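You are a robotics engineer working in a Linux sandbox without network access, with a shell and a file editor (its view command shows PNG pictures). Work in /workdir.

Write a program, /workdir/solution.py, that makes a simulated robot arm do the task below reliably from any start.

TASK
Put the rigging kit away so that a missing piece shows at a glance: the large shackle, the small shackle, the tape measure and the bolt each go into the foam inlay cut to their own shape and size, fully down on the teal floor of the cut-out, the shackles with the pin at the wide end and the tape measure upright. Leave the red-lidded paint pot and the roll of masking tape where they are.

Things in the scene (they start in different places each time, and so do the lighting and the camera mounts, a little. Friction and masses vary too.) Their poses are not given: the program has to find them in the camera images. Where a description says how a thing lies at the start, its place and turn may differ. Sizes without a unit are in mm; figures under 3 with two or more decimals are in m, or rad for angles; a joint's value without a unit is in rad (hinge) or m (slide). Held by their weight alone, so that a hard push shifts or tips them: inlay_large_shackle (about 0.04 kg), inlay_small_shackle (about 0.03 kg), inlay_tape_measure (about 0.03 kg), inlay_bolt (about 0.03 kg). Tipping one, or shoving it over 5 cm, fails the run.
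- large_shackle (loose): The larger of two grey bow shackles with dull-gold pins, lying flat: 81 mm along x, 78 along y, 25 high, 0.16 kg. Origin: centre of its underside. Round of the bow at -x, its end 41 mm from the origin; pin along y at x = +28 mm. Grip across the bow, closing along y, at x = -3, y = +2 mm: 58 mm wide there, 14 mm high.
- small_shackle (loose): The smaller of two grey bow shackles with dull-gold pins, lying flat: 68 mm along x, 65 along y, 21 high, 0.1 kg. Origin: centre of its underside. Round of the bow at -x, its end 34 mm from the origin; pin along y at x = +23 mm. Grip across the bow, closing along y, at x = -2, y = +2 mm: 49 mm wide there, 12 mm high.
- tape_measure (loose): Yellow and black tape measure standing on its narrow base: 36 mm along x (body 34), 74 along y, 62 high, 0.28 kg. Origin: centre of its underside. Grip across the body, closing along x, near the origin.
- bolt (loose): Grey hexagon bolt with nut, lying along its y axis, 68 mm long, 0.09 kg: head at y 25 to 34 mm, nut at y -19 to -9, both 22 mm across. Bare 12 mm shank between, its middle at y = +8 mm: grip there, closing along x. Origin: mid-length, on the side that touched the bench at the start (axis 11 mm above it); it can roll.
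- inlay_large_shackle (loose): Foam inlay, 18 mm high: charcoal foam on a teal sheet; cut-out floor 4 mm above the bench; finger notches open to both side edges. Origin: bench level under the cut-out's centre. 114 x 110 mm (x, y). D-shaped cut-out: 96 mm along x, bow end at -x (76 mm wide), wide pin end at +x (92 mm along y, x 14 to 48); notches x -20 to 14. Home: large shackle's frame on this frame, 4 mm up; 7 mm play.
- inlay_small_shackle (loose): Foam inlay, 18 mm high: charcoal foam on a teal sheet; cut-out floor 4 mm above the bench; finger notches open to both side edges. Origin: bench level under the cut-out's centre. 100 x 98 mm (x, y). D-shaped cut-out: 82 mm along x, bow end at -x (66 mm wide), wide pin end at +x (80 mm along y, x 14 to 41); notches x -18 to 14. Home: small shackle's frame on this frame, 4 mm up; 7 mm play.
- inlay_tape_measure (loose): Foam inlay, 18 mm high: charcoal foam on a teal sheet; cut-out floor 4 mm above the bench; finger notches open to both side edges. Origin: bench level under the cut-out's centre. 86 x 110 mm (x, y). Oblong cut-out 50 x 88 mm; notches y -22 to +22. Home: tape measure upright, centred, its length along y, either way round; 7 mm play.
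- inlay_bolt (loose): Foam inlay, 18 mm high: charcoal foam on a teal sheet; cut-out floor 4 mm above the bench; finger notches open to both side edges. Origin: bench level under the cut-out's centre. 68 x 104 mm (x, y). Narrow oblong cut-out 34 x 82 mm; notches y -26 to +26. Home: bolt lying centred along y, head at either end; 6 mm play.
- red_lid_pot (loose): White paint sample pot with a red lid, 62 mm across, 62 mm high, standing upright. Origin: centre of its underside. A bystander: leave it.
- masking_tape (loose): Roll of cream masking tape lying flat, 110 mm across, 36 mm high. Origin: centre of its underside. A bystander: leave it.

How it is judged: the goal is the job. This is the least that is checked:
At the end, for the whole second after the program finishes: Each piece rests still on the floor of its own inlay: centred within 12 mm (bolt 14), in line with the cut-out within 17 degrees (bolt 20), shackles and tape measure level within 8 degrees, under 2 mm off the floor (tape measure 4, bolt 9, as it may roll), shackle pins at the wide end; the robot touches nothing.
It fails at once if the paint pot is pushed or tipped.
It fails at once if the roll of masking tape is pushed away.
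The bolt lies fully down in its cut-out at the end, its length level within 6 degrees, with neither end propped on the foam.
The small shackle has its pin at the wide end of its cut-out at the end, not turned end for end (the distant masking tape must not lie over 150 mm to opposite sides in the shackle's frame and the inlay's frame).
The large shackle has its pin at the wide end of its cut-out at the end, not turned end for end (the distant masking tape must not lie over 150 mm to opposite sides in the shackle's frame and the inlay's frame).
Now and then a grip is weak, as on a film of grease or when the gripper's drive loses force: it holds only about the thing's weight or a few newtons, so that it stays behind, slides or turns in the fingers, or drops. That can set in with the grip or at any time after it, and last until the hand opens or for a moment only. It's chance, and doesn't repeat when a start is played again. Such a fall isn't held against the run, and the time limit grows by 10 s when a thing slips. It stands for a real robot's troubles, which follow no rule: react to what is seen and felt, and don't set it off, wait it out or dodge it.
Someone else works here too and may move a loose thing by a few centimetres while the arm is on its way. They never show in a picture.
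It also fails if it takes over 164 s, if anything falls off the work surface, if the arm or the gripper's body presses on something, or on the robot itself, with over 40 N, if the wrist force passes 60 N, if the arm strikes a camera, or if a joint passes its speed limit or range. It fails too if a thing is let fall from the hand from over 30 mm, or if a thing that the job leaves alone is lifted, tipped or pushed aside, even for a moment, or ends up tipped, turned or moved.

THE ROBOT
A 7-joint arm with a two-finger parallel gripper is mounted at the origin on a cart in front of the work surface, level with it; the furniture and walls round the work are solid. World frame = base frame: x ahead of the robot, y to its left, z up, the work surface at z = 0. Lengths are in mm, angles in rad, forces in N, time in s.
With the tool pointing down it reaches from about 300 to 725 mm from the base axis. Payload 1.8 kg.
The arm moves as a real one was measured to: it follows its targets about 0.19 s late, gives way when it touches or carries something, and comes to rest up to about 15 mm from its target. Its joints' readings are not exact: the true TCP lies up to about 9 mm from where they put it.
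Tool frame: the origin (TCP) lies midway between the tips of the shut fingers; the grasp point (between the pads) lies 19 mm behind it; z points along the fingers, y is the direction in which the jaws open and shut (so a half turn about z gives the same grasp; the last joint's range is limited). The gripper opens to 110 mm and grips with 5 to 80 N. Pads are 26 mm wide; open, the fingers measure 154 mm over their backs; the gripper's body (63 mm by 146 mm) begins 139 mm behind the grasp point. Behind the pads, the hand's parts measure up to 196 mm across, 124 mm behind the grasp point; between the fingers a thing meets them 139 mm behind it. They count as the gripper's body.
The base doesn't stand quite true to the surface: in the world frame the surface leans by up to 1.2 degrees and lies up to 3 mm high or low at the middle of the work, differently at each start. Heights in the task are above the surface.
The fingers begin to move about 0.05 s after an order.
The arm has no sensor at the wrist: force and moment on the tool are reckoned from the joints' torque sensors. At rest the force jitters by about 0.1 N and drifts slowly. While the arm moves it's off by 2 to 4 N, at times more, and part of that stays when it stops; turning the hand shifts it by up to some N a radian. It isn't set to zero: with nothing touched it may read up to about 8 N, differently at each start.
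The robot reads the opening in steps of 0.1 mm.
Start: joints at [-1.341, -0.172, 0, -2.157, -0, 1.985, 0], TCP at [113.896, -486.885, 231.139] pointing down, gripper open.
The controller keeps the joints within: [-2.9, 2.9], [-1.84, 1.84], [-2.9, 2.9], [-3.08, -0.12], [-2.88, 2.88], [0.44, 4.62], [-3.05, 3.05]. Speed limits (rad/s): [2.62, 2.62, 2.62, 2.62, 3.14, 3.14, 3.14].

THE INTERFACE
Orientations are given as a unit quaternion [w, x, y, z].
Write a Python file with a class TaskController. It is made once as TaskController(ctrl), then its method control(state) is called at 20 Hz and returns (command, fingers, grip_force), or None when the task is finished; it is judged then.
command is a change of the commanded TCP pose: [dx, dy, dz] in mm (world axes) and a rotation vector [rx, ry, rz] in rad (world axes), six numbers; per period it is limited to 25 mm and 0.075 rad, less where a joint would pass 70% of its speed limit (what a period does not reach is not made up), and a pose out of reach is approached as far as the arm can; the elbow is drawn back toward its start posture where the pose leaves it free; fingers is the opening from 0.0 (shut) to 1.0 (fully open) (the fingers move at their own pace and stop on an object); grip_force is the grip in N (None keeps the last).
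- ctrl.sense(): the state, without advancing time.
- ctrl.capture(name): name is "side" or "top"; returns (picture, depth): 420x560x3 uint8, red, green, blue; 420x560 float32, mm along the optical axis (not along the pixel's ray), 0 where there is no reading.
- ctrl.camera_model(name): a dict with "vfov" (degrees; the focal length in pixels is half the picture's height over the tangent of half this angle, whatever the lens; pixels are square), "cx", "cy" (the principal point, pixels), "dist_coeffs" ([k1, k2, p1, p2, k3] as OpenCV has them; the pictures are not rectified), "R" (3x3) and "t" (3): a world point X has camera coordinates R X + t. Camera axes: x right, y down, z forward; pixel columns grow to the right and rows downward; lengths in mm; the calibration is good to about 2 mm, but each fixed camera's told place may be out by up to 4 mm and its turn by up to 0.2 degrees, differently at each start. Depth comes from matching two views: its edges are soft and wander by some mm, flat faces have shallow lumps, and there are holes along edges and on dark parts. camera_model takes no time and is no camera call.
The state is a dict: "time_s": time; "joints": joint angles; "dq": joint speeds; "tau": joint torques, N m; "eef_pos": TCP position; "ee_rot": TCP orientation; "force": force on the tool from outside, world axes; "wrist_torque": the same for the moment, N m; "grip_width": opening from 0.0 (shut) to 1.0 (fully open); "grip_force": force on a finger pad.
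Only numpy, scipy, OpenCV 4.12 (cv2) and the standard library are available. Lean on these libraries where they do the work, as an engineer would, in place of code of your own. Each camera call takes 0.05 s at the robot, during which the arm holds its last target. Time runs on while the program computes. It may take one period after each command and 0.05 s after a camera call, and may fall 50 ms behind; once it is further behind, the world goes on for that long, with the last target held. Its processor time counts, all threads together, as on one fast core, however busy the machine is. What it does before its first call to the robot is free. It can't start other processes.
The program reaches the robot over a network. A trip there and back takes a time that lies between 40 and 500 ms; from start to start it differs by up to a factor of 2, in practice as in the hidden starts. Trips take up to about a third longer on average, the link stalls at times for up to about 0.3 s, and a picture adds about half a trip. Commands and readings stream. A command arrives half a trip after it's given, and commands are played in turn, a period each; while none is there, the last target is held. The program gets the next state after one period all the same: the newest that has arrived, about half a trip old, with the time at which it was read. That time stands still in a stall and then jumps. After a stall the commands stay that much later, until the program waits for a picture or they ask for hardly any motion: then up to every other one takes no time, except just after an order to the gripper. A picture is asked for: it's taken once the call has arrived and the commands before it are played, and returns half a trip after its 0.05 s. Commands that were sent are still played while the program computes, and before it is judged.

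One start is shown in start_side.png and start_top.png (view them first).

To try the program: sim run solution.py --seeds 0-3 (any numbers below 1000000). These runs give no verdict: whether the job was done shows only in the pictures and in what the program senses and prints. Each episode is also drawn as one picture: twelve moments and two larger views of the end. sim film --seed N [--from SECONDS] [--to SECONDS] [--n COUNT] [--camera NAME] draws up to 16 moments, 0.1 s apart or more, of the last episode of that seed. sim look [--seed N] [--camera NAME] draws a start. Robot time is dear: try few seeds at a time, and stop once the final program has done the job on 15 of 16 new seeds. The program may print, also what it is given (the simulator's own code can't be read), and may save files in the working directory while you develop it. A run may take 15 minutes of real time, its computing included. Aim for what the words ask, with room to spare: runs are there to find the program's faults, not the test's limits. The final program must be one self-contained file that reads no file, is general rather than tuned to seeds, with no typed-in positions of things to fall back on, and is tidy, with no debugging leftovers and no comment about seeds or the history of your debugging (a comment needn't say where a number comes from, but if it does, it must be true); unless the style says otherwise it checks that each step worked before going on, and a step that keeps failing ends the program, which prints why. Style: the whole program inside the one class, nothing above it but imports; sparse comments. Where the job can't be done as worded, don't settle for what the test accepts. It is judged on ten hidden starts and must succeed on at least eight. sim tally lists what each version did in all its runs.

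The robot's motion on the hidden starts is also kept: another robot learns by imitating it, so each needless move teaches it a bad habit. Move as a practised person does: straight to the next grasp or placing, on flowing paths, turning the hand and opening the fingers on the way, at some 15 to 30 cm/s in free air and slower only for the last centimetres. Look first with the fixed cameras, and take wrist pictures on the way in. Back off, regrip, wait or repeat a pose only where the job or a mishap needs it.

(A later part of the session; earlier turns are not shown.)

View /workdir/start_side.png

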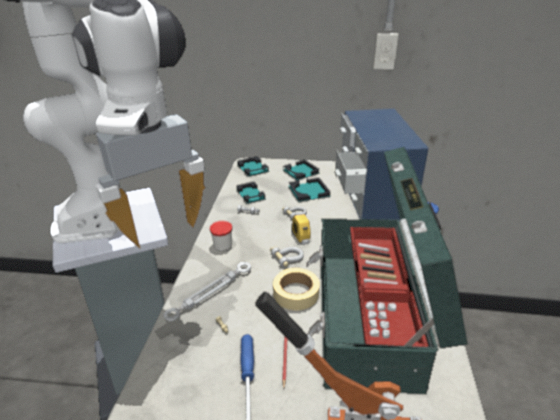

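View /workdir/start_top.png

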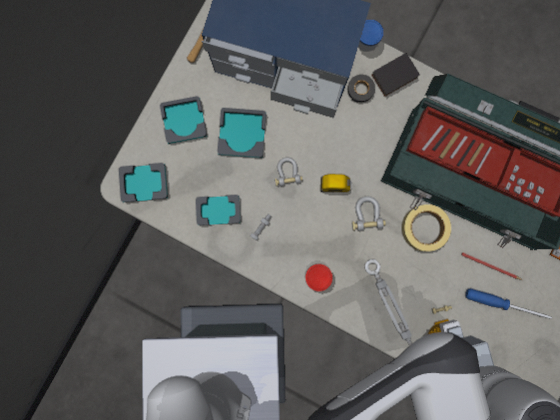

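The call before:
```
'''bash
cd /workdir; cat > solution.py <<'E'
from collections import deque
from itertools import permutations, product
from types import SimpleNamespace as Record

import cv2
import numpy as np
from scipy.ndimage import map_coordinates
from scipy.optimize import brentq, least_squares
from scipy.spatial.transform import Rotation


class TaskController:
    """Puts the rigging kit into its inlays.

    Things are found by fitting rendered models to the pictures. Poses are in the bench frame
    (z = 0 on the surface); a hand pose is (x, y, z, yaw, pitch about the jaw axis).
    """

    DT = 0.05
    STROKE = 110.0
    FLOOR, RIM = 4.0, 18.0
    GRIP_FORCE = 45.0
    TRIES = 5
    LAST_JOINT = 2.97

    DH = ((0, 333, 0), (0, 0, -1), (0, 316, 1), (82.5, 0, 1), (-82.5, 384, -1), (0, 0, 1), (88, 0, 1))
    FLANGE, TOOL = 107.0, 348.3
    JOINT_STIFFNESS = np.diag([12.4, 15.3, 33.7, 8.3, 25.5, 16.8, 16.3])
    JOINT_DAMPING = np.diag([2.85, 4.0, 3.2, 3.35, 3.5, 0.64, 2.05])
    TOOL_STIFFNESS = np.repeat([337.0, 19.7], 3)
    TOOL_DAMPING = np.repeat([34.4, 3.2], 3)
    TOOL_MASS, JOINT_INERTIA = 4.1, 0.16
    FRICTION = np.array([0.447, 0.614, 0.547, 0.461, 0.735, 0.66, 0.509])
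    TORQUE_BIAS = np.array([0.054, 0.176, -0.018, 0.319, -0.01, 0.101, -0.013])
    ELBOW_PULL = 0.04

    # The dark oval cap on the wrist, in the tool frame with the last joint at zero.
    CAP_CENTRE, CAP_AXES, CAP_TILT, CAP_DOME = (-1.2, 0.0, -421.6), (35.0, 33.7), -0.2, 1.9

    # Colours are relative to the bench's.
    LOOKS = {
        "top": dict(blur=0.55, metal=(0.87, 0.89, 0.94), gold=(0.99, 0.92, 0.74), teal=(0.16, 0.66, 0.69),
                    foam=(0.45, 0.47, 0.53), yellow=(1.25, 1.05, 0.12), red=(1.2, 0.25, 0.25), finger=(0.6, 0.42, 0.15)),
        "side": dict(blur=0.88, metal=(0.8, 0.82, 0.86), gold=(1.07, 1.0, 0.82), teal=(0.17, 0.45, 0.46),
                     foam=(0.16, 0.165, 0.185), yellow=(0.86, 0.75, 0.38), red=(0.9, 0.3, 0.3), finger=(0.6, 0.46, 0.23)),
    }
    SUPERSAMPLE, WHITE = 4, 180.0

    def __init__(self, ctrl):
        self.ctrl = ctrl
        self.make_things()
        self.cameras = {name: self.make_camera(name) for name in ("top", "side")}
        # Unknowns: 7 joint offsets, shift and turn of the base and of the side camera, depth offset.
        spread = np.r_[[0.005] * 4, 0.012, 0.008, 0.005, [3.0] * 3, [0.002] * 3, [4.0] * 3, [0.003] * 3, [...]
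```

View /workdir/a.png

```text
   tape measure inlay   top  [ 664.3 -105.8    0. ] 0.01 sc 0.79 lo 0.00 vis 1.00  35 ms
   large shackle inlay  top  [684.2  37.3   0. ] 0.03 sc 0.83 lo 0.00 vis 1.00  32 ms
   small shackle inlay  top  [ 423.8 -114.5    0. ] -0.14 sc 0.68 lo 0.00 vis 1.00  43 ms
   small shackle inlay  top  [ 427.  -114.1    0. ] 3.13 sc 0.52 lo 0.02 vis 1.00  34 ms
   small shackle inlay  top  [ 425.7 -117.2    0. ] 1.49 sc 0.53 lo 0.01 vis 1.00  61 ms
   bolt inlay           top  [452.5  54.3   0. ] 0.19 sc 0.68 lo 0.01 vis 1.00  34 ms
   bolt inlay           top  [454.1  54.8   0. ] -0.26 sc 0.45 lo 0.06 vis 1.00  11 ms
   bolt inlay           top  [452.1  54.9   0. ] 1.43 sc 0.36 lo 0.09 vis 1.00  64 ms
   paint pot            top  [ 240.5 -270.9    0. ] -0.04 sc 0.89 lo 0.01 vis 1.00  33 ms
   tape measure         top  [ 523.2 -204.3    0. ] 0.64 sc 0.89 lo 0.01 vis 1.00  30 ms
   large shackle        top  [ 414.4 -272.4    0. ] -2.76 sc 0.93 lo 0.05 vis 1.00  65 ms
   small shackle        top  [ 610.8 -356.4    0. ] -3.04 sc 0.91 lo 0.03 vis 1.00  59 ms
   bolt                 top  [ 406.1 -383.6    0. ] 0.77 sc 0.96 lo 0.19 vis 1.00  95 ms
   tape measure inlay   side [ 662.6 -110.3    0.3] 0.01 sc 0.71 lo 0.09 vis 1.00  30 ms
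      obs [0.554 2.084]
   large shackle inlay  side [684.7  37.1   0.1] 0.03 sc 0.70 lo 0.04 vis 0.98  26 ms
      obs [ 0.573 -0.099]
   small shackle inlay  side [ 424.4 -115.1   -0.7] -0.14 sc 0.73 lo 0.01 vis 1.00  28 ms
      obs [0.737 0.772]
   bolt inlay           side [452.5  54.5   0.4] 0.19 sc 0.68 lo 0.02 vis 1.00  21 ms
      obs [ 0.01  -0.409]
   large shackle        side [ 413.9 -273.3   -1.5] -2.76 sc 0.83 lo 0.04 vis 1.00  16 ms
      obs [-0.227  1.788]
   small shackle        side [ 610.8 -356.4    0. ] -3.04 sc 0.00 lo 0.00 vis 0.00  5 ms
   bolt                 side [ 404.5 -383.9   -1.1] 0.77 sc 0.87 lo 0.11 vis 1.00  30 ms
      obs [-1.398  1.393]
      obs [ 4.78  -4.758]
0 5.208721399307251 0.008278608322143555 bolt -0.7991257893140462 1057 [-2.263 -3.795 -3.964  0.002 -0.001 -0.001]
   tape measure inlay   top  [639.4 -70.1   0. ] -0.15 sc 0.87 lo 0.00 vis 1.00  91 ms
   large shackle inlay  top  [663.9  90.2   0. ] -0.17 sc 0.89 lo 0.00 vis 1.00  108 ms
   small shackle inlay  top  [473.6 -40.2   0. ] -0.18 sc 0.91 lo 0.00 vis 1.00  70 ms
   bolt inlay           top  [520.  112.7   0. ] 0.04 sc 0.82 lo 0.01 vis 1.00  43 ms
   paint pot            top  [ 233.8 -337.6    0. ] -0.05 sc 0.91 lo 0.01 vis 1.00  84 ms
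   tape measure         top  [ 524.8 -302.4    0. ] -0.08 sc 0.86 lo 0.01 vis 1.00  79 ms
   large shackle        top  [ 401.3 -335.     0. ] 2.87 sc 0.97 lo 0.06 vis 1.00  51 ms
   small shackle        top  [ 618.3 -217.9    0. ] -2.75 sc 0.98 lo 0.04 vis 1.00  27 ms
   bolt                 top  [ 443.8 -192.3    0. ] 0.53 sc 1.17 lo 0.08 vis 1.00  24 ms
   tape measure inlay   side [644.1 -47.5  -1.1] -0.15 sc 0.76 lo 0.18 vis 1.00  20 ms
      obs [ -5.777 -10.337]
   large shackle inlay  side [664.3  89.5  -0.9] -0.17 sc 0.79 lo 0.06 vis 1.00  15 ms
      obs [0.645 1.032]
   small shackle inlay  side [474.1 -40.6  -0.5] -0.18 sc 0.79 lo 0.03 vis 1.00  16 ms
      obs [0.589 0.586]
   bolt inlay           side [519.8 112.6  -0.1] 0.04 sc 0.76 lo 0.04 vis 1.00  13 ms
      obs [-0.139  0.174]
   large shackle        side [ 401.4 -334.7    0.4] 2.87 sc 0.83 lo 0.18 vis 1.00  15 ms
      obs [ 0.025 -0.517]
   small shackle        side [ 618.3 -218.3   -0.5] -2.75 sc 0.78 lo 0.23 vis 0.94  13 ms
      obs [0.155 0.657]
   bolt                 side [ 442.7 -192.4   -0.7] 0.53 sc 0.97 lo 0.38 vis 1.00  14 ms
      obs [-0.933  0.9  ]
      obs [6.529 3.487]
1 5.293919801712036 0.004344463348388672 tape measure -1.648859117806163 1099 [-0.84   4.264  2.558  0.003 -0.001  0.002]
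0 4.446250677108765 0.008674144744873047 bolt -0.7991257893140462 1057 [-2.263 -3.795 -3.964  0.002 -0.001 -0.001]
1 4.287269353866577 0.0051457881927490234 tape measure -1.648859117806163 1099 [-0.84   4.264  2.558  0.003 -0.001  0.002]
2 3.726346731185913 0.004729270935058594 small shackle -3.267454408086664 1016 [ 2.917 -4.288 -0.853  0.    -0.001 -0.002]
3 5.755967855453491 0.008134603500366211 small shackle -3.2852192626256294 1044 [-2.146  0.266 -2.631  0.003  0.001  0.001]
4 4.847323417663574 0.009293556213378906 tape measure -1.5182303496932068 1079 [ 1.994 -4.358 -1.501  0.001 -0.004  0.003]
5 4.363558292388916 0.004148244857788086 tape measure -1.2503738556522217 1060 [-0.444  4.454  0.113  0.006 -0.    -0.003]
6 4.208817720413208 0.010026693344116211 small shackle -3.300386657312713 1020 [-1.286  0.105  0.758  0.002 -0.     0.002]
7 3.800377607345581 0.008154153823852539 bolt -1.367272337006182 1083 [-1.762 -2.476  4.085  0.004 -0.001  0.001]
```

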